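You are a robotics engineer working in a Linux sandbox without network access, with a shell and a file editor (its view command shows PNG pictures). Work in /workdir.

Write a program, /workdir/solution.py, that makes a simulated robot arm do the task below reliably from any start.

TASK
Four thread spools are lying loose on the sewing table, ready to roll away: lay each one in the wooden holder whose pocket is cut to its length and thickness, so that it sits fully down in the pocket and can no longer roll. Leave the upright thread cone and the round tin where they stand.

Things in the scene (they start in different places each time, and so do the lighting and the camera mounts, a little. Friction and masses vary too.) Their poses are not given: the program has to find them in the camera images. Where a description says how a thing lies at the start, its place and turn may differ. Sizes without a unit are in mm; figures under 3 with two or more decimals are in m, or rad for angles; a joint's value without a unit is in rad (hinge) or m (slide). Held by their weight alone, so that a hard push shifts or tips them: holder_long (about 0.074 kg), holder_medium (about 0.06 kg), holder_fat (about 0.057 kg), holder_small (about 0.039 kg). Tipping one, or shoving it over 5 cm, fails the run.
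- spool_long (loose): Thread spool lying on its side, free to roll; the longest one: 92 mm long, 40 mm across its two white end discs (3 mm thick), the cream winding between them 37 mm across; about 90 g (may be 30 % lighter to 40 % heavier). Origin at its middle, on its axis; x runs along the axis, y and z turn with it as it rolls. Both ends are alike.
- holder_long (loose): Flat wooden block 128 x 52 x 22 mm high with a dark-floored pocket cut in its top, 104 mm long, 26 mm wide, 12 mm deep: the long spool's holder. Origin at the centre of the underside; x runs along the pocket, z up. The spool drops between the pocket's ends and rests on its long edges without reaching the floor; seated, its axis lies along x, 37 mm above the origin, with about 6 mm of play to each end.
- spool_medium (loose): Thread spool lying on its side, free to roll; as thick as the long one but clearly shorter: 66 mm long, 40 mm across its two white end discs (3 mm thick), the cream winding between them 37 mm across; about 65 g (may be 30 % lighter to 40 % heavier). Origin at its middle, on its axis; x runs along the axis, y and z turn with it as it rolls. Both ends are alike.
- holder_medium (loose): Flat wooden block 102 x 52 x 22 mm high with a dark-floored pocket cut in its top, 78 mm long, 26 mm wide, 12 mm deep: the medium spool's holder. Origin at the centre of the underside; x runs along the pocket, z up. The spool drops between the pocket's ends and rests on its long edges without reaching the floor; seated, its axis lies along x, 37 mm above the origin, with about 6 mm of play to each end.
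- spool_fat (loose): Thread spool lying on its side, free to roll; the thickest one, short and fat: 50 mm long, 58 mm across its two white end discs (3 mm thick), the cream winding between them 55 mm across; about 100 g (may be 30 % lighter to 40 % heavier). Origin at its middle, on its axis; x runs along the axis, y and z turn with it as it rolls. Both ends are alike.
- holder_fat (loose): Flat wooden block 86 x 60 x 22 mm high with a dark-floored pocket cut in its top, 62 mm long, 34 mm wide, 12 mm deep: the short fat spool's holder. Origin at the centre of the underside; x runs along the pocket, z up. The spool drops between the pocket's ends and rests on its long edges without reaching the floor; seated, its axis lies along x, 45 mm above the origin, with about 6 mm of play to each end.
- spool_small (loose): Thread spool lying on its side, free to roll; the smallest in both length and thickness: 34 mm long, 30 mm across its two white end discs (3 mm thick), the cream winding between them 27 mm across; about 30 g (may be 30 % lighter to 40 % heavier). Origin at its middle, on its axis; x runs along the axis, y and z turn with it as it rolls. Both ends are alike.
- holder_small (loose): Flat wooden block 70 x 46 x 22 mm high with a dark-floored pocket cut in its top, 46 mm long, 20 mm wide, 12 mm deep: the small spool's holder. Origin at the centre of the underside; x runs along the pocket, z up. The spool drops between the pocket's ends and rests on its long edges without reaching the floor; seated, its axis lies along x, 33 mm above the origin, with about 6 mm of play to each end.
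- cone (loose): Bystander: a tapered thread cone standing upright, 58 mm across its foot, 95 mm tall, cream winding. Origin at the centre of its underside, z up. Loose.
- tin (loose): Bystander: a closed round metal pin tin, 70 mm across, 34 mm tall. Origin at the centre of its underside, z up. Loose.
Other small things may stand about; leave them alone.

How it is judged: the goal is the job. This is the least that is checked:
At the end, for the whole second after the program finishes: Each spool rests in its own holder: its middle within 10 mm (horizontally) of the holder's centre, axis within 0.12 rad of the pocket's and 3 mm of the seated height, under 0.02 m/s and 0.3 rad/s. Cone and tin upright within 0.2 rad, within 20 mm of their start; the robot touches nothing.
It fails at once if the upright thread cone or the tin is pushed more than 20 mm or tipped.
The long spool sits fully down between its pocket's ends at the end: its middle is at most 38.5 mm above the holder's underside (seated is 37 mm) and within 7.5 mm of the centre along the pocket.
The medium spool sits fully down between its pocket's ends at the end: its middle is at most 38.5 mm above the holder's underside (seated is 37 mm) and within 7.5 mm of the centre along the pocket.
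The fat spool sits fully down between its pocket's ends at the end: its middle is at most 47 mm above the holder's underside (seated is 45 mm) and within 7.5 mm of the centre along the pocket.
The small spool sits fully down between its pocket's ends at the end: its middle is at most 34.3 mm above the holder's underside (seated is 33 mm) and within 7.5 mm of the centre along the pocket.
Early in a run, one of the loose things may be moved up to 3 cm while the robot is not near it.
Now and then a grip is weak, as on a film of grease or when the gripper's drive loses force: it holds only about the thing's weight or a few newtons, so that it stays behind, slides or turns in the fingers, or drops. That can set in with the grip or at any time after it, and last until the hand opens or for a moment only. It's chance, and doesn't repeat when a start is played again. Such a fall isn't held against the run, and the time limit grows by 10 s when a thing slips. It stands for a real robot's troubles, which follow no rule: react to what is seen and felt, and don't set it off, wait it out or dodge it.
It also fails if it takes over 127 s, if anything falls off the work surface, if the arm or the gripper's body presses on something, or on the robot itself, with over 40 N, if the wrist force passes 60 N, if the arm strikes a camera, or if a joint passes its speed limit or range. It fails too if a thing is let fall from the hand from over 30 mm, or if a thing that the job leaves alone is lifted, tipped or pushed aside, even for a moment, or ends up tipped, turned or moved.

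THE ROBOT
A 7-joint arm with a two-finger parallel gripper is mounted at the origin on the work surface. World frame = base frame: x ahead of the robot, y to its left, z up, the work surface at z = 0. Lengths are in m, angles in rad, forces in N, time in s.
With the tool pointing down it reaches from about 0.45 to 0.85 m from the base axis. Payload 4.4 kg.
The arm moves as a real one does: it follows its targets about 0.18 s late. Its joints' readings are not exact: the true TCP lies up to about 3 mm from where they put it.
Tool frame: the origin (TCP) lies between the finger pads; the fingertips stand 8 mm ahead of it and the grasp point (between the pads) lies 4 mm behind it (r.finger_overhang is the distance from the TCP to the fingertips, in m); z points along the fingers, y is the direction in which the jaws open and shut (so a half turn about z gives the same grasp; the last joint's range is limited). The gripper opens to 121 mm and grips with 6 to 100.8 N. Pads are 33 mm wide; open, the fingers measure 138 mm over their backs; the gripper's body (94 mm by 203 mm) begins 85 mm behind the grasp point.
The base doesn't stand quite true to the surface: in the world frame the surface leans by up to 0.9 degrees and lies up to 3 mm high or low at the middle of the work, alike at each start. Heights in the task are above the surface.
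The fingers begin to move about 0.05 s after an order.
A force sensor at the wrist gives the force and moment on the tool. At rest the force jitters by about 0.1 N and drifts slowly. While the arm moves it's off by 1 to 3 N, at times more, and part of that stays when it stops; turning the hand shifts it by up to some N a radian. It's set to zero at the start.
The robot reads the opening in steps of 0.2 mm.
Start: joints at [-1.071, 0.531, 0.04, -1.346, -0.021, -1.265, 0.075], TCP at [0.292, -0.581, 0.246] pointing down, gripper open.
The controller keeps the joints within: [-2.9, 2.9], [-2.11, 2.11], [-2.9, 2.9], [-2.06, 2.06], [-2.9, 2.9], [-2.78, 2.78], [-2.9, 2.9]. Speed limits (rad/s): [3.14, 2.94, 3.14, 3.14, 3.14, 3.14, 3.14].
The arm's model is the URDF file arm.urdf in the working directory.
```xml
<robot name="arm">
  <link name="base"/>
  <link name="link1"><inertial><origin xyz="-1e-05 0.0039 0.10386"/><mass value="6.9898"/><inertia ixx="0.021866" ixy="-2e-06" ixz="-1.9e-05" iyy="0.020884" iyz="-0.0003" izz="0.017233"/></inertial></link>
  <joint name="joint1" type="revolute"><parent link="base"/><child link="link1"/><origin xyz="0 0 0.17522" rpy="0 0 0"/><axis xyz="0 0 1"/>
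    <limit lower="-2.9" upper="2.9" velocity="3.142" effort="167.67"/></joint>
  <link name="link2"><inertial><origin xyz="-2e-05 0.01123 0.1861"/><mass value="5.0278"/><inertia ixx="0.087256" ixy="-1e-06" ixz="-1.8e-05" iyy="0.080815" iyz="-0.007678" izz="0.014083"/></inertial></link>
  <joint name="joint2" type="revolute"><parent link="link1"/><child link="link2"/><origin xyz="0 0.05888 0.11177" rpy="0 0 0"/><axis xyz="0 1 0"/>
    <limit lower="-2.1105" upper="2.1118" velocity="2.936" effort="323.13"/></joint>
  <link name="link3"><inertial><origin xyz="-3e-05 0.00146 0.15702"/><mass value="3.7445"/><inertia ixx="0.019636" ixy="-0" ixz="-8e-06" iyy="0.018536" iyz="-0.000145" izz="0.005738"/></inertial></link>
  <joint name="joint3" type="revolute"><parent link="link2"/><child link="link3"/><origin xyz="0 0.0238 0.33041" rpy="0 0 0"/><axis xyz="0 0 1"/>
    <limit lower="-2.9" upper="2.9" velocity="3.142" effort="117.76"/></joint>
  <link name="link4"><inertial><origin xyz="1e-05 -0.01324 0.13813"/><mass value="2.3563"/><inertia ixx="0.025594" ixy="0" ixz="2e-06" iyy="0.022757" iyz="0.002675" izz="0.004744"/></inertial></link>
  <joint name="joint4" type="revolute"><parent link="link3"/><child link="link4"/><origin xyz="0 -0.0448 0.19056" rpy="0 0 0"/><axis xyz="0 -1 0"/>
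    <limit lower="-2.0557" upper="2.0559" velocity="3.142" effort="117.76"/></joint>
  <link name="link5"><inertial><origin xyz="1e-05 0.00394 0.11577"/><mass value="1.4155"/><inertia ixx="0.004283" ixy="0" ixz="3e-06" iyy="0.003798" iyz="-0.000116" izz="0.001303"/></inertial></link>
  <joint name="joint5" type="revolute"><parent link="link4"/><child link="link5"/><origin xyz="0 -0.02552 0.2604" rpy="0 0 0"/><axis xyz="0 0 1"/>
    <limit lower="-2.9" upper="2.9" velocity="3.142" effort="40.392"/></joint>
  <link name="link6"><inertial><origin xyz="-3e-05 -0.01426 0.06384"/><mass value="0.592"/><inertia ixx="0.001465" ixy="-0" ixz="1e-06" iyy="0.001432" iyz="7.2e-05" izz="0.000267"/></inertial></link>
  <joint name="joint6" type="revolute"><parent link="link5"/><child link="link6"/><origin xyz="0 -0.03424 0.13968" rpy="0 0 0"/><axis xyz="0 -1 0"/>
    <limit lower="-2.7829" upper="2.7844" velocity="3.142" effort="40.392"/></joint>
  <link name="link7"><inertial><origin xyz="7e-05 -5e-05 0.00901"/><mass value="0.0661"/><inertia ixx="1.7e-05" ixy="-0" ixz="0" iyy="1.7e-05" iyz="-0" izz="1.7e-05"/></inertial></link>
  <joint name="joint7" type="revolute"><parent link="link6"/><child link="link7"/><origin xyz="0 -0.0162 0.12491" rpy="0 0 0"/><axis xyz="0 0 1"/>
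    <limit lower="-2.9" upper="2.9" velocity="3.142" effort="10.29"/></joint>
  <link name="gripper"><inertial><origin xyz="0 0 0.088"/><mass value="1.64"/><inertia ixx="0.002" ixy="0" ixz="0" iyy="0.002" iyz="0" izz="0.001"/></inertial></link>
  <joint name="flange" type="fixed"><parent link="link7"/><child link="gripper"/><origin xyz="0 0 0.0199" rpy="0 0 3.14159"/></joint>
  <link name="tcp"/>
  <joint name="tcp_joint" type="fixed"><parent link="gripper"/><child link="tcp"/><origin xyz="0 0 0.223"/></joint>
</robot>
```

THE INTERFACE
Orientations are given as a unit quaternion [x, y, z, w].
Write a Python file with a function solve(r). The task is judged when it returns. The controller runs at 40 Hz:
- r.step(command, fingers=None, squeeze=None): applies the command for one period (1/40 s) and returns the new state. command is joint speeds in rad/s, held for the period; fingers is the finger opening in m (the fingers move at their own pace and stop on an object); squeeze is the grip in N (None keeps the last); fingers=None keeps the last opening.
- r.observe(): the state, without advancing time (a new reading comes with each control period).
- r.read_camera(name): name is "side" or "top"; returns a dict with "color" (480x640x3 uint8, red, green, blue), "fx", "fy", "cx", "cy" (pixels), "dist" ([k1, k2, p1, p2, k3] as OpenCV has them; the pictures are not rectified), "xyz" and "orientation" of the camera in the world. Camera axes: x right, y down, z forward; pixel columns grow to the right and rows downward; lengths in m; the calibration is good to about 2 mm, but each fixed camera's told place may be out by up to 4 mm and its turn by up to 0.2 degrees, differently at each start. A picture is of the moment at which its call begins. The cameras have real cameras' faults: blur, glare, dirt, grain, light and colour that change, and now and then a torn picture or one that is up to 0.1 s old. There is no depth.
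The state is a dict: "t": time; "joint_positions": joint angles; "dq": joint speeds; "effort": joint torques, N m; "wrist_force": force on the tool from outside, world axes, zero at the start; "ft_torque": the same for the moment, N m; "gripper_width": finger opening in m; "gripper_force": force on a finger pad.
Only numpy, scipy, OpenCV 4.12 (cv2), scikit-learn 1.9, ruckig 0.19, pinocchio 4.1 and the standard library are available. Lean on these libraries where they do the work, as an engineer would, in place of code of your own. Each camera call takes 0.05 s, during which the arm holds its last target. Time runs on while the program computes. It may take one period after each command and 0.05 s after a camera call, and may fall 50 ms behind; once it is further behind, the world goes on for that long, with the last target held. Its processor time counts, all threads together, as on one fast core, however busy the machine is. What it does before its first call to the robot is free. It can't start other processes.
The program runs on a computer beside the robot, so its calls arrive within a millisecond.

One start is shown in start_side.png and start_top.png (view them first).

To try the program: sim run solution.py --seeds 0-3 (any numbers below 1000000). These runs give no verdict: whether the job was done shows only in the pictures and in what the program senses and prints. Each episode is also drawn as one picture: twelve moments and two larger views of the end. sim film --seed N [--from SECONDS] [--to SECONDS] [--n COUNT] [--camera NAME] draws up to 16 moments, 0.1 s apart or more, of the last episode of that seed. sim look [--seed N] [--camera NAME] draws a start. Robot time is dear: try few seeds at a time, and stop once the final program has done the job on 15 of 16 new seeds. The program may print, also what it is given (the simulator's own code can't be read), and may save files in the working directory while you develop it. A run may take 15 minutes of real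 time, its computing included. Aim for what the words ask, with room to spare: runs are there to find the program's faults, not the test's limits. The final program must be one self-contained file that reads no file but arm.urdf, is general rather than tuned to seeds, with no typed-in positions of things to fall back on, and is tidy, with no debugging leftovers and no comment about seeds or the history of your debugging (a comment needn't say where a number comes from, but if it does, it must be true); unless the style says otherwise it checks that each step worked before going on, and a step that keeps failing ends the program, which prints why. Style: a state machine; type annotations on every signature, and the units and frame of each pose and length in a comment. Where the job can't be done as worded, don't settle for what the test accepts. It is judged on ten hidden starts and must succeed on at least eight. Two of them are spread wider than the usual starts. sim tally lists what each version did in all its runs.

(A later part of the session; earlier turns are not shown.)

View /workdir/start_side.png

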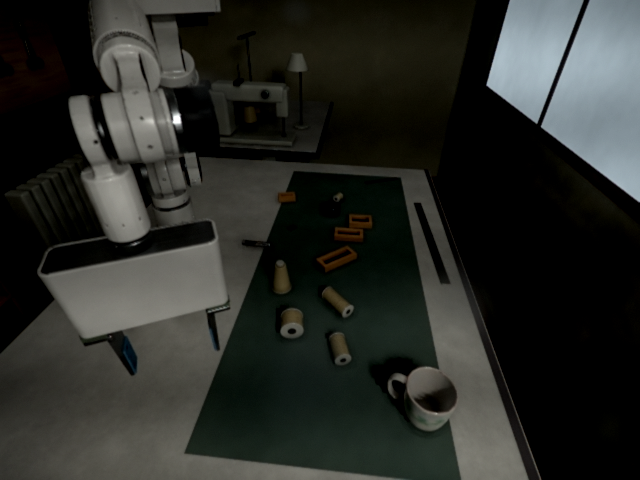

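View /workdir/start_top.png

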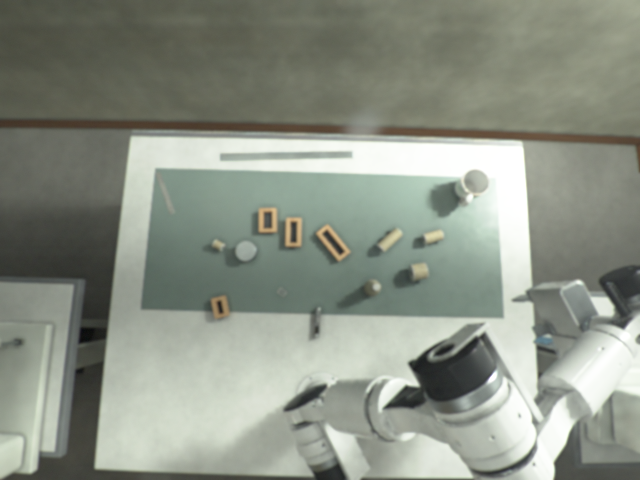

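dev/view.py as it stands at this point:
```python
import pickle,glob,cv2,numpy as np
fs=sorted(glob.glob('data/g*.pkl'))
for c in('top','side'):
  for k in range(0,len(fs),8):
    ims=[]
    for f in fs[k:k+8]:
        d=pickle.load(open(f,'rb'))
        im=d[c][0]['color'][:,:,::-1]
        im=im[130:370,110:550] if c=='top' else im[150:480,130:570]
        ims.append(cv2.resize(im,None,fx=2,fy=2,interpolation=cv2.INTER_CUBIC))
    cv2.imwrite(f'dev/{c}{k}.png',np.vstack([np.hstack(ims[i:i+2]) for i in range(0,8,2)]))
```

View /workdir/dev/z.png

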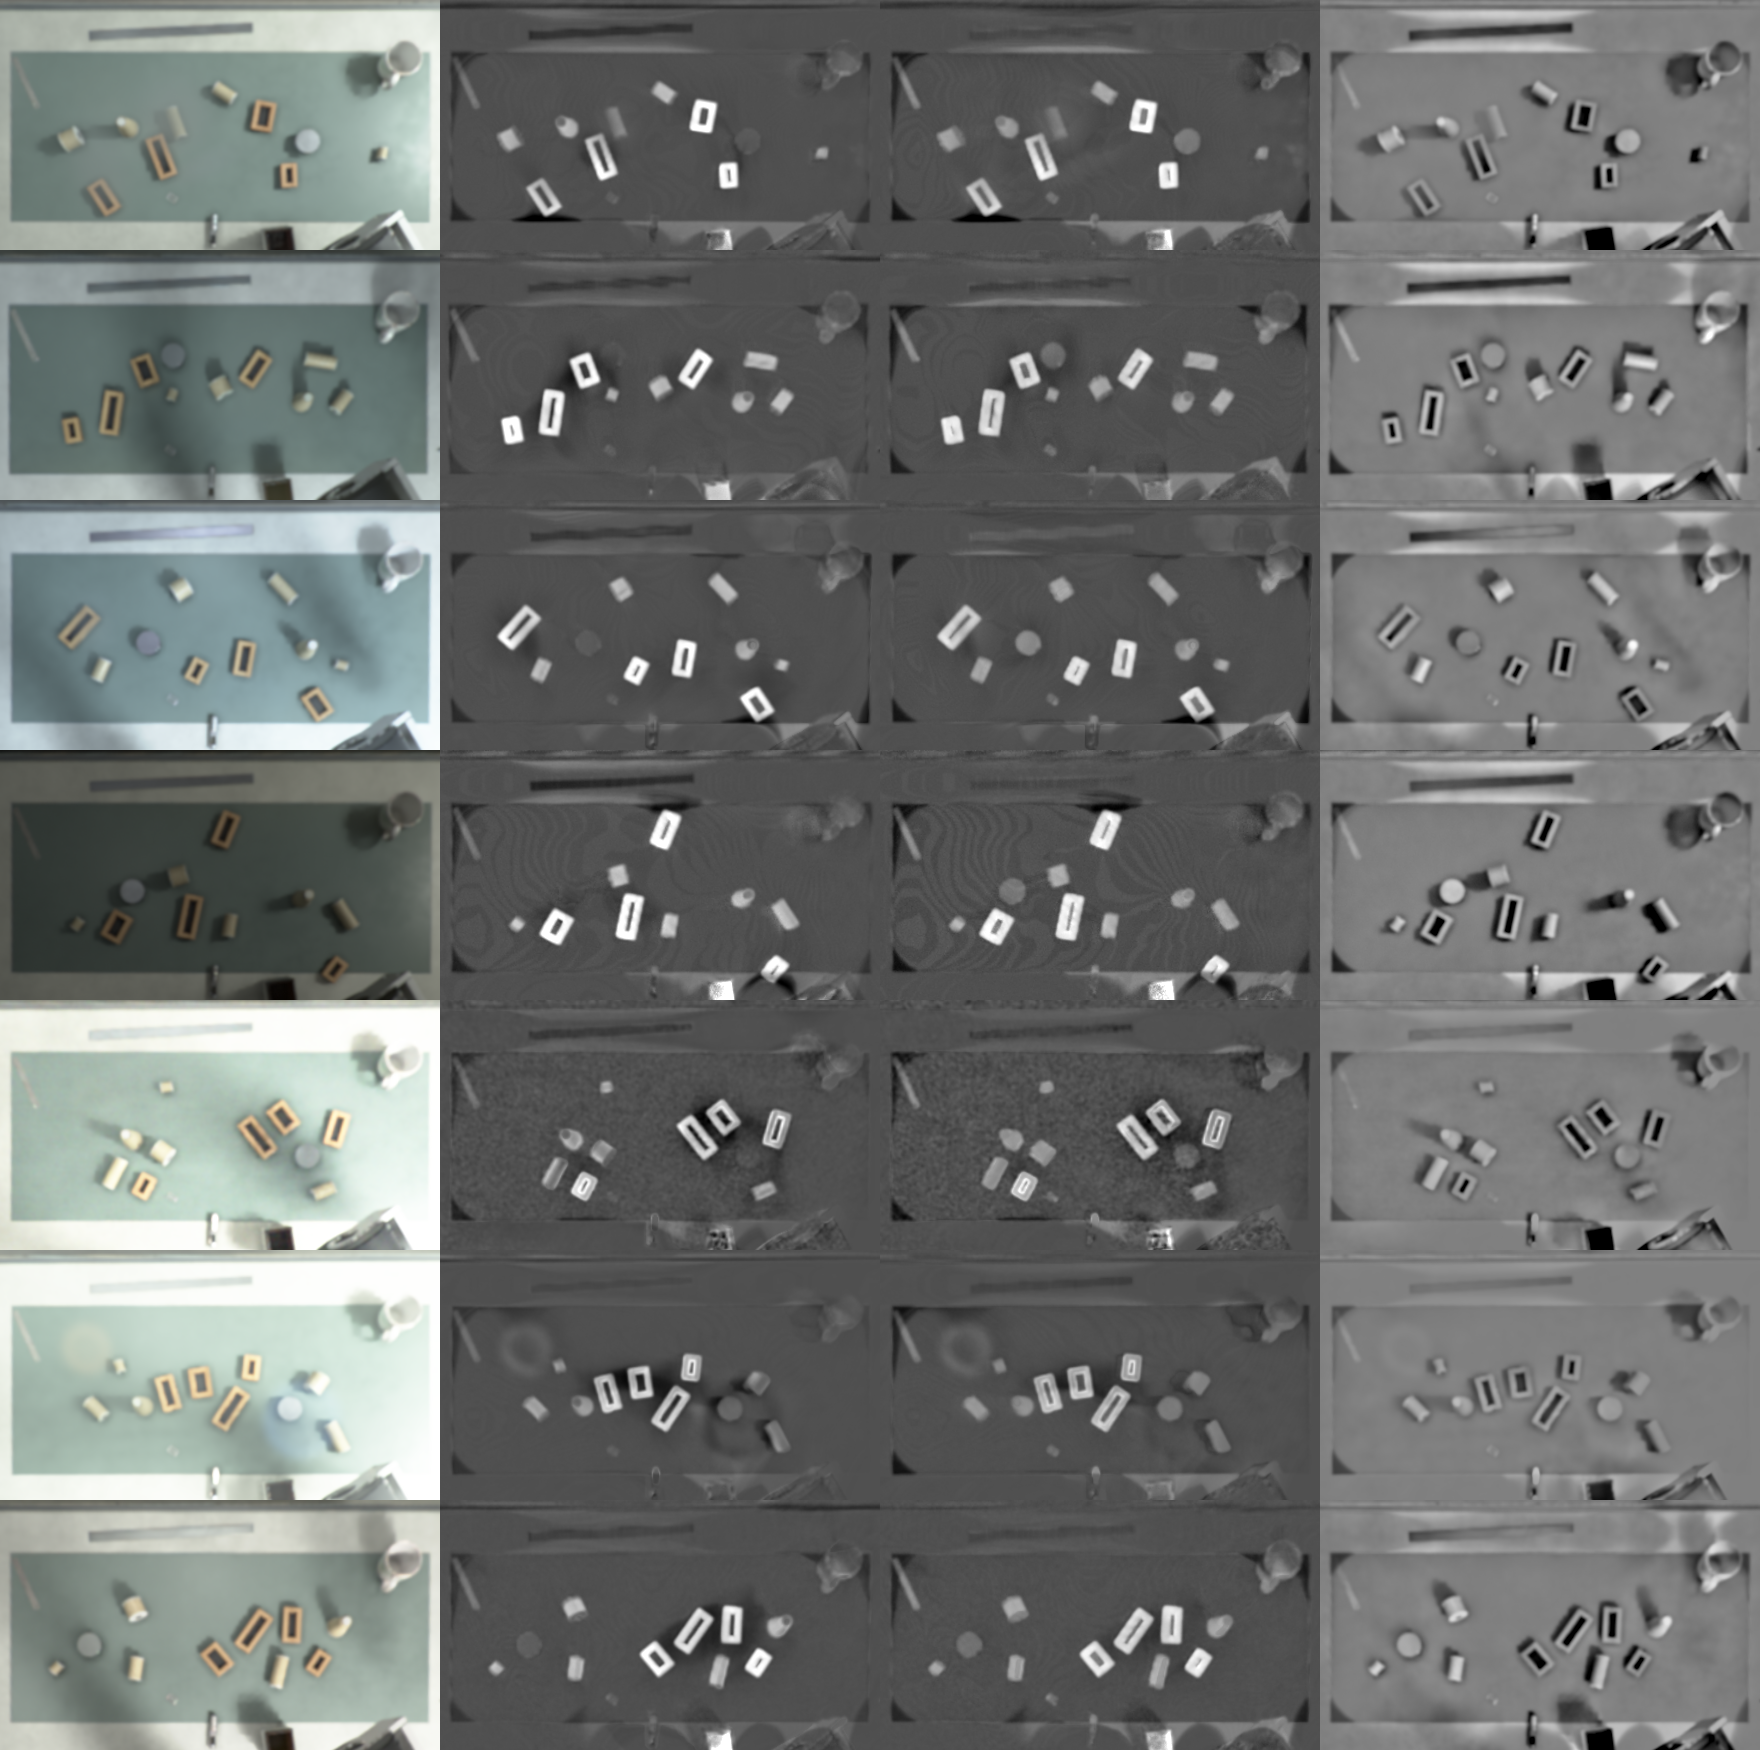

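```bash
cd /workdir; cat > dev/p1_head.py <<'E'
"""Lay four thread spools in their wooden holders.

Units are m, rad, s and N throughout; image quantities are in pixels (px).
Frames:
  world  the robot's base frame.
  table  the world frame shifted and leant so that z = 0 is the work surface.
  body   a thing's own frame: origin under its middle, x along its axis, z up.
  tool   origin at the TCP, z along the fingers, y along the jaws' travel.
A "pose" is (x m, y m, yaw rad) in the table frame.
"""
from __future__ import annotations

from dataclasses import dataclass, field, replace
from enum import Enum, auto
from functools import cached_property
from typing import Any, Callable, Iterable, Sequence

import cv2
import numpy as np
import pinocchio as pin
import ruckig
from scipy import ndimage, optimize
from scipy.spatial.transform import Rotation

Array = np.ndarray
cv2.setNumThreads(1)


def turn_z(yaw: float) -> Array:
    """Rotation matrix for yaw (rad) about z."""
    c, s = np.cos(yaw), np.sin(yaw)
    return np.array([[c, -s, 0.0], [s, c, 0.0], [0.0, 0.0, 1.0]])


def heading(yaw: float) -> Array:
    """Horizontal unit vector (x, y) at yaw (rad)."""
    return np.array([np.cos(yaw), np.sin(yaw)])


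def wrap_axis(angle: float) -> float:
    """Angle (rad) between two undirected axes, in [-pi/2, pi/2)."""
    return (angle + np.pi / 2) % np.pi - np.pi / 2


# ---------------------------------------------------------------- the things

HOLDER_HEIGHT = 0.022  # m
POCKET_DEPTH = 0.012  # m
DISC_THICKNESS = 0.003  # m
WINDING_INSET = 0.0015  # m, disc radius minus winding radius
FACETS = 16


@dataclass(frozen=True)
class Face:
    corners: Array  # m, body frame, a convex polygon
    normal: Array  # unit, body frame
    paint: Sequence[float]  # weights of the shape's unknown colours; the first is the main one
    layer: float  # faces of higher layers are drawn over those of lower ones


@dataclass(frozen=True, eq=False)
class Shape:
    name: str
    kind: str  # "spool", "holder", "cone" or "tin"
    length: float  # m, along body x
    width: float  # m, along body y
    height: float  # m, along body z
    faces: Sequence[Face]
    pocket: tuple[float, float] = (0.0, 0.0)  # m, along body x and y

    @property
    def is_round(self) -> bool:
        return self.kind in ("cone", "tin")

    @cached_property
    def corners(self) -> Array:
        """All faces' corners, one face after the other (m, body frame)."""
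        return np.vstack([f.corners for f in self.faces])

    @cached_property
    def starts(self) -> Array:
        """Index in corners at which each face begins, and the total count."""
        return np.cumsum([0] + [len(f.corners) for f in self.faces])

    @cached_property
    def normals(self) -> Array:
        return np.array([f.normal for f in self.faces])

    @cached_property
    def paints(self) -> Array:
        return np.array([f.paint for f in self.faces], float)

    @cached_property
    def layers(self) -> Array:
        return np.array([f.layer for f in self.faces])


def ring(radius: float, z: float) -> Array:
    """Circle about the z axis (m), as a polygon."""
    a = np.arange(FACETS) * 2 * np.pi / FACETS
    return np.column_stack([radius * np.cos(a), radius * np.sin(a), np.full(FACETS, z)])


def band(first: Array, second: Array, paint: Callable[[Array], Sequence[float]],
         layer: float) -> list[Face]:
    """Faces joining two polygons (m, body frame); paint maps a normal to colour weights."""
    faces = []
    for i in range(len(first)):
        quad = np.array([first[i - 1], first[i], second[i], second[i - 1]])
        normal = np.cross(quad[1] - quad[0], quad[3] - quad[0])
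        normal /= np.linalg.norm(normal)
        faces.append(Face(quad, normal, paint(normal), layer))
    return faces


def make_spool(name: str, length: float, diameter: float) -> Shape:
    """A spool lying on its side; length and diameter in m. Its layers rise along body x."""
    def circle(radius: float, x: float) -> Array:
        return ring(radius, x)[:, [2, 0, 1]] + [0, 0, diameter / 2]

    rim, face, hub = np.eye(6)[3:]
    outer, end = diameter / 2, length / 2
    inner, neck = outer - WINDING_INSET, end - DISC_THICKNESS
    faces = band(circle(inner, -neck), circle(inner, neck),
                 lambda n: [1, n[1], n[2] - 0.7, 0, 0, 0], 0)
    for side in (-1, 1):
        out = np.array([side, 0.0, 0.0])
        low, high = sorted((side * neck, side * end))
        faces += band(circle(outer, low), circle(outer, high), lambda n: rim, 2 * side)
        faces += [Face(circle(outer, side * neck), -out, face, side),
                  Face(circle(outer, side * end), out, face, 3 * side),
                  Face(circle(0.3 * outer, side * end), out, hub, 4 * side)]
    return Shape(name, "spool", length, diameter, diameter, faces)


def make_holder(name: str, length: float, width: float, pocket: tuple[float, float]) -> Shape:
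    """A block with a pocket; all sizes in m."""
    def outline(size: tuple[float, float], z: float) -> Array:
        x, y = size[0] / 2, size[1] / 2
        return np.array([[x, y, z], [-x, y, z], [-x, -y, z], [x, -y, z]])

    def wood(normal: Array) -> Sequence[float]:
        return [abs(normal[2]), abs(normal[0]), abs(normal[1]), 0]

    floor, mouth = outline(pocket, HOLDER_HEIGHT - POCKET_DEPTH), outline(pocket, HOLDER_HEIGHT)
    foot, top = outline((length, width), 0), outline((length, width), HOLDER_HEIGHT)
    faces = [Face(floor, np.eye(3)[2], [0, 0, 0, 1], 0), *band(mouth, floor, wood, 1),
             *band(foot, top, wood, 2), *band(top, mouth, wood, 3)]
    return Shape(name, "holder", length, width, HOLDER_HEIGHT, faces, pocket)


def make_round(kind: str, foot: float, top: float, height: float) -> Shape:
    """An upright cone or cylinder; diameters and height in m."""
    lid = ring(top / 2, height)
    faces = band(ring(foot / 2, 0), lid, lambda n: [1, n[0], n[1], 0], 0)
    faces.append(Face(lid, np.eye(3)[2], [0, 0, 0, 1], 1))
    return Shape(kind, kind, foot, foot, height, faces)


@dataclass(frozen=True)
class Job:
    spool: Shape
    holder: Shape

    @property
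    def seat_lift(self) -> float:
        """Height (m) of the seated spool's lowest point over the surface."""
        radius = self.spool.width / 2
        return HOLDER_HEIGHT + np.sqrt(radius**2 - (self.holder.pocket[1] / 2)**2) - radius


JOBS = (
    Job(make_spool("spool_long", 0.092, 0.040), make_holder("holder_long", 0.128, 0.052, (0.104, 0.026))),
    Job(make_spool("spool_medium", 0.066, 0.040), make_holder("holder_medium", 0.102, 0.052, (0.078, 0.026))),
    Job(make_spool("spool_fat", 0.050, 0.058), make_holder("holder_fat", 0.086, 0.060, (0.062, 0.034))),
    Job(make_spool("spool_small", 0.034, 0.030), make_holder("holder_small", 0.070, 0.046, (0.046, 0.020))),
)
CONE = make_round("cone", 0.058, 0.024, 0.095)
TIN = make_round("tin", 0.070, 0.070, 0.034)
SHAPES = (*(j.holder for j in JOBS), *(j.spool for j in JOBS), CONE, TIN)


@dataclass(frozen=True, eq=False)
class Body:
    shape: Shape
    pose: Array  # (x m, y m, yaw rad), table frame
    lift: float = 0.0  # m, of its lowest point over the surface

    @property
    def xy(self) -> Array:
        return self.pose[:2]

    @property
    def yaw(self) -> float:
        return float(self.pose[2])

    @property
    def middle(self) -> Array:
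        """m, table frame."""
        return np.array([*self.xy, self.lift + self.shape.height / 2])

    @property
    def corners(self) -> Array:
        """m, table frame."""
        return self.shape.corners @ turn_z(self.yaw).T + [*self.xy, self.lift]

    def moved(self, step: Array) -> Body:
        """The body with step (m, m, rad; table frame) added to its pose."""
        return replace(self, pose=self.pose + step)

E
cat > dev/p2_vision.py <<'E'

# -------------------------------------------------------------------- vision

BLUR = {"top": 1.15, "side": 0.75}  # px
SUPERSAMPLE = 4
MAP_STEP = 0.004  # m per cell of the plan-view maps
MAP_X = np.arange(0.20, 0.98, MAP_STEP)  # m, table frame; the maps cover the arm's reach
MAP_Y = np.arange(-0.76, 0.76, MAP_STEP)
MAP_XY = np.stack(np.meshgrid(MAP_X, MAP_Y, indexing="ij"), -1)
BRIGHTNESS_WEIGHT = 0.2  # against colour, which shadows leave alone
FIT_STEP = np.array([0.001, 0.001, 0.03])  # m, m, rad


@dataclass(frozen=True)
class Camera:
    name: str
    focal: Array  # px
    centre: Array  # px
    dist: Array  # OpenCV's coefficients
    rotation: Array  # camera axes in the table frame
    position: Array  # m, table frame

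    def project(self, points: Array) -> Array:
        """Pixels (column, row) of points (m, table frame)."""
        local = (points - self.position) @ self.rotation
        x, y = local[..., 0] / local[..., 2], local[..., 1] / local[..., 2]
        k1, k2, p1, p2, k3 = self.dist
        r2 = x * x + y * y
        gain = 1 + r2 * (k1 + r2 * (k2 + r2 * k3))
        return np.stack([x * gain + 2 * p1 * x * y + p2 * (r2 + 2 * x * x),
                         y * gain + 2 * p2 * x * y + p1 * (r2 + 2 * y * y)], -1) * self.focal + self.centre

    def on_surface(self, pixels: Array) -> Array:
        """Points (x, y in m, table frame) of the surface seen at pixels (N x 2)."""
        matrix = np.array([[self.focal[0], 0, self.centre[0]], [0, self.focal[1], self.centre[1]], [0, 0, 1]])
        flat = cv2.undistortPoints(pixels.astype(float)[:, None], matrix, self.dist)[:, 0]
        rays = np.column_stack([flat, np.ones(len(flat))]) @ self.rotation.T
        return self.position[:2] - rays[:, :2] * self.position[2] / np.minimum(rays[:, 2:], -1e-3)


@dataclass(frozen=True, eq=False)
class View:
    camera: Camera
    image: Array  # float RGB
    hidden: Array  # true at the pixels that the arm covers

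    def plan(self, height: float) -> Array:
        """The image resampled on the map's grid at a height (m) over the surface."""
        points = np.dstack([MAP_XY, np.full(MAP_XY.shape[:2], height)])
        return cv2.remap(self.image, self.camera.project(points).astype(np.float32), None,
                         cv2.INTER_LINEAR, borderMode=cv2.BORDER_REPLICATE)

    @cached_property
    def backdrop(self) -> Array:
        """Map of the bare surface's colour: a running median along y, as the mat's long edges run."""
        coarse = cv2.resize(self.plan(0.0), (len(MAP_Y) // 4, len(MAP_X)), interpolation=cv2.INTER_AREA)
        padded = np.pad(coarse, ((0, 0), (12, 12), (0, 0)), mode="reflect")
        runs = np.lib.stride_tricks.sliding_window_view(padded, 25, axis=1)
        return cv2.resize(np.sort(runs, -1)[..., 12], (len(MAP_Y), len(MAP_X)))

    def backdrop_at(self, pixels: Array) -> Array:
        """The bare surface's colour at pixels (N x 2)."""
        cells = (self.camera.on_surface(pixels) - [MAP_X[0], MAP_Y[0]]) / MAP_STEP
        return cv2.remap(self.backdrop, cells[:, None, ::-1].astype(np.float32), None,
                         cv2.INTER_LINEAR, borderMode=cv2.BORDER_REPLICATE)[:, 0]


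def opponent(colour: Array, backdrop: Array) -> Array:
    """Red against blue, red against green and brightness; the first two are zero on shaded backdrop."""
    tint = (backdrop + 8) / (backdrop + 8).mean(-1, keepdims=True)
    even = (colour + 8) / tint
    return np.stack([even[..., 0] - even[..., 2], even[..., 0] - even[..., 1],
                     BRIGHTNESS_WEIGHT * even.mean(-1)], -1)


def silhouette(bodies: Iterable[Body], camera: Camera, origin: Array, size: Array, margin: int) -> Array:
    """Mask of the bodies, grown by margin, in the image patch at origin (all px)."""
    mask = np.zeros(size[::-1], np.uint8)
    for body in bodies:
        hull = cv2.convexHull(np.round(16 * (camera.project(body.corners) - origin)).astype(np.int32))
        cv2.fillConvexPoly(mask, hull, 1, shift=4)
    return cv2.dilate(mask, cv2.getStructuringElement(cv2.MORPH_ELLIPSE, (2 * margin + 1,) * 2)) > 0


class Patch:
    """The pixels around some bodies in one view, against which poses of those bodies are scored.

    The bodies are drawn face by face; their colours and the backdrop's come from linear least
    squares, so that only their geometry needs to be known.
    """

    def __init__(self, view: View, bodies: Sequence[Body], others: Sequence[Body], margin: int = 4) -> None:
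        self.camera = camera = view.camera
        outline = camera.project(np.vstack([b.corners for b in bodies]))
        limit = np.array(view.image.shape[1::-1])
        self.origin = np.clip(np.floor(outline.min(0)).astype(int) - margin - 2, 0, limit - 2)  # px
        self.size = np.clip(np.ceil(outline.max(0)).astype(int) + margin + 3, self.origin + 2, limit) - self.origin
        crop = np.s_[self.origin[1]:self.origin[1] + self.size[1], self.origin[0]:self.origin[0] + self.size[0]]
        near = [o for o in others if np.linalg.norm(o.xy - bodies[0].xy) < 0.35]
        blocked = view.hidden[crop] | silhouette(near, camera, self.origin, self.size, 2)
        own = silhouette(bodies, camera, self.origin, self.size, 0)
        self.visible = (own & ~blocked).sum() / max(own.sum(), 1)
        self.used = silhouette(bodies, camera, self.origin, self.size, margin) & ~blocked
        if self.visible < 0.3:
            return
        pixels = np.argwhere(self.used)[:, ::-1] + self.origin
        backdrop = view.backdrop_at(pixels)
        self.target = opponent(view.image[crop][self.used], np.median(backdrop, 0)).astype(float)
        shade = backdrop.mean(1)
        self.ground = np.column_stack([np.ones(len(pixels)), (pixels - pixels.mean(0)) / 20,
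                                       (shade - shade.mean()) / (shade.mean() + 8)])
        self.scale = np.linalg.norm(self.unexplained(self.ground)[0]) + 1e-6
        rows, columns = np.indices(self.size[::-1] * SUPERSAMPLE) // SUPERSAMPLE
        self.cells = (rows * self.size[0] + columns).ravel()

    def unexplained(self, basis: Array) -> tuple[Array, Array]:
        """What is left of the pixels after the best mix of the basis images, and that mix."""
        colours = np.linalg.solve(basis.T @ basis + 0.02 * np.eye(basis.shape[1]), basis.T @ self.target)
        return self.target - basis @ colours, colours

    def basis(self, bodies: Sequence[Body]) -> Array:
        """One column per unknown colour: its share in each pixel. Later bodies cover earlier ones."""
        canvas = np.zeros(self.size[::-1] * SUPERSAMPLE, np.uint8)
        paints, column = [], 0
        width = sum(b.shape.paints.shape[1] for b in bodies) + 1
        for body in bodies:
            shape = body.shape
            eye = (self.camera.position - [*body.xy, body.lift]) @ turn_z(body.yaw)  # m, body frame
            facing = np.flatnonzero(((eye - shape.corners[shape.starts[:-1]]) * shape.normals).sum(1) > 0)
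            layers = shape.layers[facing] * (np.sign(eye[0]) if shape.kind == "spool" else 1)
            points = (self.camera.project(body.corners) - self.origin + 0.5) * SUPERSAMPLE - 0.5
            points = np.round(16 * points).astype(np.int32)
            for i in facing[np.argsort(layers, kind="stable")]:
                paints.append(np.zeros(width))
                paints[-1][column:column + shape.paints.shape[1]] = shape.paints[i]
                cv2.fillConvexPoly(canvas, points[shape.starts[i]:shape.starts[i + 1]], len(paints), shift=4)
            column += shape.paints.shape[1]
        table = np.array([np.eye(width)[-1], *paints], np.float32) / SUPERSAMPLE**2
        counts = np.bincount(self.cells * len(table) + canvas.ravel(), minlength=self.used.size * len(table))
        shares = (counts.astype(np.float32).reshape(-1, len(table)) @ table).reshape(*self.used.shape, width)
        shares = cv2.GaussianBlur(shares, (7, 7), BLUR[self.camera.name])[self.used]
        return np.hstack([shares[:, :-1], shares[:, -1:] * self.ground])

    def residual(self, bodies: Sequence[Body]) -> Array:
        """Pixel errors, scaled so that bare backdrop alone would leave a norm of 1."""
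        return self.unexplained(self.basis(bodies))[0].ravel() / self.scale

    def misfit(self, bodies: Sequence[Body]) -> float:
        """Share of the patch's contrast that the bodies don't explain: 0 is perfect, 1 is no match."""
        return float(np.sum(self.residual(bodies)**2)) if self.visible >= 0.3 else 1.0


@dataclass(frozen=True)
class Fit:
    bodies: Sequence[Body]
    misfit: dict[str, float]  # by camera, for those that could see the bodies

    @property
    def body(self) -> Body:
        return self.bodies[-1]


def fit(bodies: Sequence[Body], views: Sequence[View], others: Sequence[Body], effort: int = 6) -> Fit:
    """Adjust the bodies' poses until their drawings match the views best."""
    patches = [p for p in (Patch(v, bodies, others) for v in views) if p.visible >= 0.3]
    if not patches:
        return Fit(bodies, {})
    free = np.array([[True, True, not b.shape.is_round] for b in bodies])

    def placed(x: Array) -> list[Body]:
        steps = np.zeros(free.shape)
        steps[free] = x
        return [b.moved(s * FIT_STEP) for b, s in zip(bodies, steps)]

    def residual(x: Array) -> Array:
        return np.concatenate([p.residual(placed(x)) for p in patches])

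    def jacobian(x: Array) -> Array:
        return optimize.approx_fprime(x - 0.5, residual, 1.0)

    start = np.zeros(free.sum())
    best = optimize.least_squares(lambda x: residual(x - 5), start + 5, lambda x: jacobian(x - 5),
                                  max_nfev=effort, ftol=3e-3).x - 5
    return Fit(placed(best), {p.camera.name: p.misfit(placed(best)) for p in patches})


def template(shape: Shape, yaw: float) -> tuple[Array, Array]:
    """The shape's coloured part in plan view on the map's grid, and the area to compare it over."""
    half = np.array([shape.length, shape.width]) / 2  # m
    if shape.kind == "spool":
        half -= [DISC_THICKNESS, WINDING_INSET]
    margin = 0.012  # m
    reach = int((np.hypot(*half) + margin) / MAP_STEP)
    grid = (np.moveaxis(np.indices((2 * reach + 1,) * 2), 0, -1) - reach) * MAP_STEP
    local = np.abs(grid @ turn_z(yaw)[:2, :2])

    def soft(outside: Array) -> Array:
        return np.clip(0.5 - outside / 0.010, 0, 1)

    outside = np.linalg.norm(local, axis=-1) - half[0] if shape.is_round else (local - half).max(-1)
    picture = soft(outside)
    if shape.kind == "holder":
        picture = picture - soft((local - np.array(shape.pocket) / 2).max(-1))
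    area = outside < margin
    picture = (picture - picture[area].mean()) * area
    return (picture / np.linalg.norm(picture)).astype(np.float32), area.astype(np.float32)


def candidates(shape: Shape, contrast: Array, allowed: Array, count: int) -> list[Body]:
    """The best matches of the shape's template in a contrast map, within the allowed cells."""
    yaws = [0.0] if shape.is_round else np.arange(12) * np.pi / 12
    scores = []
    for yaw in yaws:
        picture, area = template(shape, yaw)
        spread = cv2.filter2D(contrast**2, -1, area) - cv2.filter2D(contrast, -1, area)**2 / area.sum()
        scores.append(cv2.filter2D(contrast, -1, picture) / np.sqrt(np.abs(spread) + area.sum() * 0.015**2))
    best = np.max(scores, 0) * allowed
    found = []
    for _ in range(count):
        cell = np.unravel_index(best.argmax(), best.shape)
        if best[cell] < max(0.45, 0.0):
            break
        found.append(Body(shape, np.array([*MAP_XY[cell], yaws[np.argmax([s[cell] for s in scores])]])))
        best[np.linalg.norm(MAP_XY - MAP_XY[cell], axis=-1) < 0.045] = 0
    return found


def contrast_maps(view: View) -> Array:
    """Opponent colours in plan view, relative to the bare surface."""
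    level = view.backdrop.mean(-1, keepdims=True) + 8
    return (opponent(view.plan(HOLDER_HEIGHT), view.backdrop) / level).astype(np.float32)
E
cat > dev/t1.py <<'E'
import pickle,glob,time,sys
exec(open('dev/p1_head.py').read()+open('dev/p2_vision.py').read())
fs=sorted(glob.glob('data/g*.pkl'))
def views(d):
    out=[]
    for c in('top','side'):
        f=d[c][0]
        cam=Camera(c,np.array([f['fx'],f['fy']]),np.array([f['cx'],f['cy']]),f['dist'],Rotation.from_quat(f['orientation']).as_matrix(),f['xyz'])
        out.append(View(cam,np.mean([x['color'] for x in d[c]],0).astype('f'),np.zeros((480,640),bool)))
    return out
if __name__=='__main__':
  for i in map(int,sys.argv[1:]):
    top,side=views(pickle.load(open(fs[i],'rb')))
    t=time.process_time()
    C=contrast_maps(top); rr=np.linalg.norm(MAP_XY,axis=-1); ok=(rr>0.38)&(rr<0.92)
    for s in SHAPES:
        m=C[...,1] if s is TIN else (C[...,0]+C[...,1])/2
        cs=candidates(s,np.ascontiguousarray(m),ok,4)
        fits=[fit([c],[top],[]) for c in cs]
        print(i,s.name.ljust(14),' | '.join('%s %.3f %.2f'%(np.round(f.body.pose,3),f.misfit['top'],fit([f.body],[side],[]).misfit['side']) for f in fits))
    print(time.process_time()-t)
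E
OMP_NUM_THREADS=1 python dev/t1.py 0 2 8 9
```

```text
0 holder_long    [0.484 0.185 2.599] 0.023 0.05 | [ 0.547 -0.209  2.795] 0.325 0.43
0 holder_medium  [ 0.552 -0.208  2.8  ] 0.015 0.06 | [0.497 0.179 2.599] 0.203 0.22 | [0.421 0.396 0.175] 0.326 0.23 | [ 0.587 -0.019  2.675] 0.315 0.34
0 holder_fat     [0.423 0.396 0.138] 0.016 0.11 | [0.5   0.172 2.618] 0.336 0.36 | [ 0.556 -0.207  2.792] 0.330 0.38 | [0.464 0.195 2.575] 0.293 0.40
0 holder_small   [ 0.582 -0.021  2.659] 0.016 0.04 | [ 0.539 -0.205  2.797] 0.313 0.40 | [0.509 0.171 2.585] 0.309 0.28 | [0.459 0.201 2.627] 0.338 0.37
0 spool_long     [ 0.589 -0.339  0.801] 0.032 0.11 | [ 0.423 -0.384  0.025] 0.246 0.59 | [0.418 0.418 0.09 ] 0.296 0.77 | [ 0.331  0.636 -0.001] 0.271 0.36
0 spool_medium   [ 0.421 -0.384  0.034] 0.038 0.21 | [0.641 0.328 1.866] 0.118 0.29 | [0.547 0.285 2.864] 0.186 0.94 | [ 0.594 -0.333  0.815] 0.092 0.40
0 spool_fat      [0.629 0.327 0.374] 0.010 0.03 | [ 0.421 -0.376  1.662] 0.171 0.70 | [0.551 0.288 2.631] 0.078 0.47 | [ 0.593 -0.32   2.331] 0.318 0.65
0 spool_small    [0.719 0.023 1.708] 0.020 0.20 | [0.357 0.145 0.995] 0.045 0.85 | [ 0.606 -0.328  0.819] 0.261 0.56 | [ 0.3    0.636 -0.   ] 0.303 0.53
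0 cone           [0.642 0.334 0.   ] 0.141 0.59 | [0.553 0.292 0.   ] 0.019 0.12 | [ 0.423 -0.391  0.   ] 0.316 0.97 | [ 0.409 -0.262  0.   ] 0.208 0.81
0 tin            [ 0.406 -0.262  0.   ] 0.046 0.71 | [0.632 0.326 0.   ] 0.221 0.27 | [0.549 0.286 0.   ] 0.257 1.18 | [ 0.582 -0.023  0.   ] 0.246 0.45
1.6698236629999998
2 holder_long    [0.48  0.178 0.363] 0.072 0.09 | [0.363 0.355 0.57 ] 0.349 0.13 | [ 0.354  0.66  -0.007] 0.374 0.38 | [ 0.433  0.661 -0.011] 0.465 0.46
2 holder_medium  [0.359 0.351 0.577] 0.050 0.02 | [0.466 0.173 0.355] 0.191 0.17 | [ 0.602 -0.132  2.936] 0.363 0.26 | [0.34  0.66  0.013] 0.367 0.41
2 holder_fat     [ 0.604 -0.131  2.957] 0.017 0.03 | [0.352 0.344 0.582] 0.326 0.10 | [0.461 0.17  0.357] 0.319 0.20 | [0.497 0.185 0.371] 0.447 0.35
2 holder_small   [ 0.426 -0.207  0.051] 0.012 0.03 | [0.455 0.17  0.328] 0.305 0.24 | [0.343 0.342 0.58 ] 0.307 0.23 | [ 0.624 -0.134  1.262] 0.591 0.30
2 spool_long     [0.58  0.133 0.336] 0.026 0.25 | [ 0.671 -0.012  0.977] 0.173 0.16 | [ 0.297 -0.511  1.852] 0.629 3.57 | [0.569 0.276 0.846] 0.322 0.87
2 spool_medium   [ 0.672 -0.012  0.983] 0.010 0.03 | [0.527 0.45  0.54 ] 0.105 0.68 | [0.565 0.273 2.908] 0.198 0.76 | [ 0.3   -0.523  1.554] 0.589 2.33
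2 spool_fat      [0.533 0.444 2.027] 0.012 0.34 | [ 0.667 -0.008  2.601] 0.115 0.31 | [0.564 0.268 1.291] 0.144 0.62 | [0.572 0.127 1.91 ] 0.305 0.54
2 spool_small    [ 0.491 -0.487 -0.117] 0.060 0.02 | [0.572 0.273 1.003] 0.233 0.52 | [0.566 0.124 0.375] 0.183 0.33 | [0.357 0.143 1.008] 0.043 0.28
2 cone           [0.537 0.458 0.   ] 0.129 0.84 | [0.571 0.281 0.   ] 0.024 0.27 | [ 0.683 -0.016  0.   ] 0.309 0.66 | [0.575 0.122 0.   ] 0.188 0.76
2 tin            [0.531 0.446 0.   ] 0.178 0.76 | [ 0.526 -0.26   0.   ] 0.105 0.17 | [0.566 0.274 0.   ] 0.279 0.73 | [ 0.671 -0.011  0.   ] 0.420 0.37
1.5112947559999999
8 holder_long    [0.452 0.092 2.93 ] 0.024 0.03 | [ 0.711 -0.011  2.74 ] 0.288 0.24 | [ 0.352  0.661 -0.01 ] 0.223 0.34
8 holder_medium  [ 0.715 -0.015  2.751] 0.015 0.03 | [0.464 0.09  2.915] 0.249 0.18 | [0.422 0.315 2.616] 0.341 0.11 | [ 0.283 -0.337  2.496] 0.396 0.35
8 holder_fat     [0.421 0.313 2.629] 0.021 0.04 | [0.43  0.095 2.936] 0.364 0.24 | [ 0.711 -0.016  2.718] 0.297 0.25 | [0.472 0.087 2.944] 0.336 0.21
8 holder_small   [ 0.293 -0.345  2.483] 0.018 0.03 | [0.48  0.087 2.926] 0.351 0.18 | [0.424 0.099 2.927] 0.343 0.22 | [ 0.703 -0.009  2.76 ] 0.262 0.33
8 spool_long     [ 0.457 -0.374  0.579] 0.031 0.02 | [ 0.424 -0.027  2.97 ] 0.189 0.23 | [ 0.508 -0.246  1.92 ] 0.375 0.38 | [ 0.364  0.644 -0.017] 0.317 0.49
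8 spool_medium   [ 0.424 -0.027  2.972] 0.014 0.03 | [ 0.509 -0.248  1.962] 0.263 0.29 | [0.571 0.124 0.268] 0.111 0.76 | [ 0.461 -0.371  0.577] 0.147 0.20
8 spool_fat      [0.572 0.124 1.844] 0.013 0.06 | [ 0.425 -0.028  1.396] 0.098 0.50 | [ 0.506 -0.246  0.106] 0.178 0.59 | [ 0.463 -0.36   2.06 ] 0.333 0.39
8 spool_small    [0.43  0.43  2.479] 0.012 0.05 | [ 0.415 -0.028  3.061] 0.249 0.31 | [0.392 0.637 3.013] 0.524 0.69 | [ 0.481 -0.364  2.023] 0.317 0.42
8 cone           [0.576 0.127 0.   ] 0.101 0.66 | [ 0.507 -0.249  0.   ] 0.100 0.07 | [ 0.424 -0.021  0.   ] 0.259 0.78 | [ 0.445 -0.391  0.   ] 0.440 0.71
8 tin            [0.527 0.261 0.   ] 0.069 0.68 | [0.57  0.124 0.   ] 0.225 0.59 | [ 0.506 -0.247  0.   ] 0.350 0.81 | [ 0.425 -0.027  0.   ] 0.409 0.38
1.6549067599999998
9 holder_long    [ 0.541 -0.112  0.666] 0.024 0.15 | [ 0.359  0.663 -0.02 ] 0.289 0.31
9 holder_medium  [ 0.552 -0.104  0.668] 0.236 0.35 | [ 0.566 -0.351  2.86 ] 0.130 0.04 | [ 0.602 -0.19   0.67 ] 0.244 0.34 | [ 0.346  0.66  -0.   ] 0.400 0.31
9 holder_fat     [ 0.601 -0.189  0.666] 0.039 0.07 | [ 0.557 -0.098  0.665] 0.353 0.48 | [ 0.522 -0.124  0.667] 0.298 0.49 | [ 0.57  -0.349  2.873] 0.380 0.26
9 holder_small   [0.394 0.232 2.64 ] 0.124 0.06 | [ 0.521 -0.129  0.743] 0.267 0.61 | [ 0.565 -0.095  0.648] 0.248 0.43 | [0.424 0.319 2.619] 0.336 0.29
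9 spool_long     [0.432 0.315 2.644] 0.038 0.11 | [ 0.377 -0.306  2.014] 0.177 0.20 | [0.396 0.233 2.622] 0.281 0.24 | [0.533 0.265 1.   ] 0.308 0.55
9 spool_medium   [ 0.377 -0.308  1.987] 0.020 0.04 | [0.529 0.26  2.102] 0.210 0.40 | [0.496 0.178 2.462] 0.204 0.39 | [0.406 0.218 1.098] 0.345 0.66
9 spool_fat      [0.493 0.172 0.926] 0.034 0.23 | [0.529 0.257 1.136] 0.166 0.51 | [ 0.38  -0.309  0.394] 0.067 0.32 | [0.414 0.316 1.117] 0.291 0.44
9 spool_small    [0.692 0.162 1.673] 0.023 0.05 | [ 0.612 -0.156  0.426] 0.460 0.54 | [ 0.551 -0.33   2.751] 0.437 0.54 | [ 0.373 -0.301  0.275] 0.180 0.50
9 cone           [0.535 0.267 0.   ] 0.066 0.23 | [0.497 0.176 0.   ] 0.169 0.85 | [ 0.38  -0.313  0.   ] 0.161 0.41 | [0.418 0.333 0.   ] 0.360 1.04
9 tin            [0.492 0.173 0.   ] 0.185 0.54 | [0.53  0.262 0.   ] 0.212 0.77 | [0.39  0.228 0.   ] 0.268 0.39 | [ 0.376 -0.308  0.   ] 0.377 0.55
1.6509752650000005
```

```bash
cd /workdir; python - <<'E'
s=open('dev/p2_vision.py').read()
s=s.replace("max(0.45, 0.0)","0.4")
s=s.replace("""        self.scale = np.linalg.norm(self.unexplained(self.ground)[0]) + 1e-6
""","""        self.floor = len(pixels) * (FAINT * (shade.mean() + 8))**2
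        self.scale = np.sqrt(np.sum(self.unexplained(self.ground)[0]**2) + self.floor)
""")
s=s.replace("""        return float(np.sum(self.residual(bodies)**2)) if self.visible >= 0.3 else 1.0""","""        return float(np.sum(self.residual(bodies)**2) + self.floor / self.scale**2)""")
s=s.replace("FIT_STEP =","FAINT = 0.012  # contrast, as a share of the backdrop's brightness, that counts for nothing\nFIT_STEP =")
s=s.replace('''        return self.bodies[-1]
''','''        return self.bodies[-1]

    @property
    def cost(self) -> float:
        """Both cameras' misfits in one figure; the side camera is the one more often dark or blocked."""
        return self.misfit.get("top", 0.5) + 0.3 * min(self.misfit.get("side", 0.2), 0.6)
''')
s+='''

def overlap(a: Body, b: Body) -> bool:
    """Whether two bodies stand too close together to be separate things."""
    def spine(body: Body) -> Array:
        half = max(body.shape.length - body.shape.width, 0) / 2
        return body.xy + np.linspace(-half, half, 5)[:, None] * heading(body.yaw)

    gap = np.linalg.norm(spine(a)[:, None] - spine(b), axis=-1).min()
    return bool(gap < 0.3 * (a.shape.width + b.shape.width))


def appraise(guess: Body, top: View, side: View, others: Sequence[Body]) -> Fit:
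    """Fit a guess in each camera separately; the pose is the top camera's."""
    first = fit([guess], [top], others)
    if first.misfit.get("top", 1.0) > 0.35:
        return Fit(first.bodies, {"top": first.misfit.get("top", 1.0), "side": 1.0})
    return Fit(first.bodies, first.misfit | fit(first.bodies, [side], others).misfit)


def search(shapes: Sequence[Shape], top: View, side: View, known: Sequence[Body]) -> dict[Shape, Fit]:
    """Find shapes anywhere within reach, clear of the known bodies. Those not found are left out."""
    contrast = contrast_maps(top)
    radius = np.linalg.norm(MAP_XY, axis=-1)
    found: dict[Shape, Fit] = {}
    for kinds in (("holder",), ("spool", "cone"), ("tin",)):
        taken = [*known, *(f.body for f in found.values())]
        allowed = (radius > 0.33) & (radius < 0.92)
        for body in taken:
            local = np.abs((MAP_XY - body.xy) @ turn_z(body.yaw)[:2, :2])
            allowed &= (local > np.array([body.shape.length, body.shape.width]) / 2 + 0.006).any(-1)
        fits = []
        for shape in (s for s in shapes if s.kind in kinds):
            maps = [contrast[..., 1], contrast[..., 2]] if shape is TIN else [contrast[..., :2].mean(-1)]
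            guesses = [g for m in maps for g in candidates(shape, np.ascontiguousarray(m), allowed, 4)]
            if shape.kind == "spool" and shape.length < 1.3 * shape.width:
                guesses += [g.moved(np.array([0, 0, np.pi / 2])) for g in guesses]
            fits += [appraise(g, top, side, taken) for g in guesses]
        for result in sorted(fits, key=lambda f: f.cost):
            if (result.cost < 0.6 and result.body.shape not in found
                    and not any(overlap(result.body, f.body) for f in found.values())):
                found[result.body.shape] = result
        if DEBUG: DBG.extend(fits)
    return found
'''
open('dev/p2_vision.py','w').write(s)
E
cat > dev/t2.py <<'E'
__name__='x';DEBUG=1;DBG=[]
exec(open('dev/t1.py').read())
out=[];ims=[]
for i in range(len(fs)):
    top,side=views(pickle.load(open(fs[i],'rb')))
    t=time.process_time();DBG.clear()
    F=search(SHAPES,top,side,[])
    print(i,'%.1fs'%(time.process_time()-t),end=' ')
    B=[f.body for f in F.values()];rec=[]
    for s in SHAPES:
        if s not in F: print(s.name,'MISSING',end=' ');continue
        b=F[s].body;o=[x for x in B if x is not b]
        alt=[f.cost for f in DBG if f.body.shape is s and (np.linalg.norm(f.body.xy-b.xy)>.02 or abs(wrap_axis(f.body.yaw-b.yaw))>.4)]
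        ft=fit([b],[top],o);fsd=fit([ft.body],[side],o,12);fsd=fit(fsd.bodies,[side],o)
        print('%.2f/%.2f(%.2f,%.2f) %+.0f|'%(F[s].cost,min(alt+[9]),ft.misfit['top'],fsd.misfit.get('side',9),np.degrees(wrap_axis(ft.body.yaw-fsd.body.yaw))),end='')
        rec.append((s.name,s.height,ft.body.pose,ft.misfit['top'],fsd.body.pose,fsd.misfit.get('side',9)))
    print()
    out.append(rec)
    im=cv2.resize(top.image[140:360,140:520,::-1].astype('uint8'),None,fx=1.5,fy=1.5)
    for b in B:
        p=(top.camera.project(b.corners)-[140,140]+.5)*1.5
        cv2.polylines(im,[cv2.convexHull(p.astype('int32'))],True,(0,0,255));cv2.putText(im,b.shape.name.split('_')[-1][:2],tuple(p.max(0).astype(int)),0,.4,(255,0,0))
    ims.append(im)
pickle.dump(out,open('dev/rec.pkl','wb'))
cv2.imwrite('dev/z.png',np.vstack([np.hstack(ims[i:i+4]) for i in range(0,16,4)]))
E
OMP_NUM_THREADS=1 python dev/t2.py
```

View /workdir/dev/z.png

```text
Traceback (most recent call last):
  File "/workdir/dev/t2.py", line 2, in <module>
    exec(open('dev/t1.py').read())
    ~~~~^^^^^^^^^^^^^^^^^^^^^^^^^^
  File "<string>", line 2, in <module>
  File "<string>", line 54, in <module>
AttributeError: 'NoneType' object has no attribute '__dict__'. Did you mean: '__dir__'?
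```

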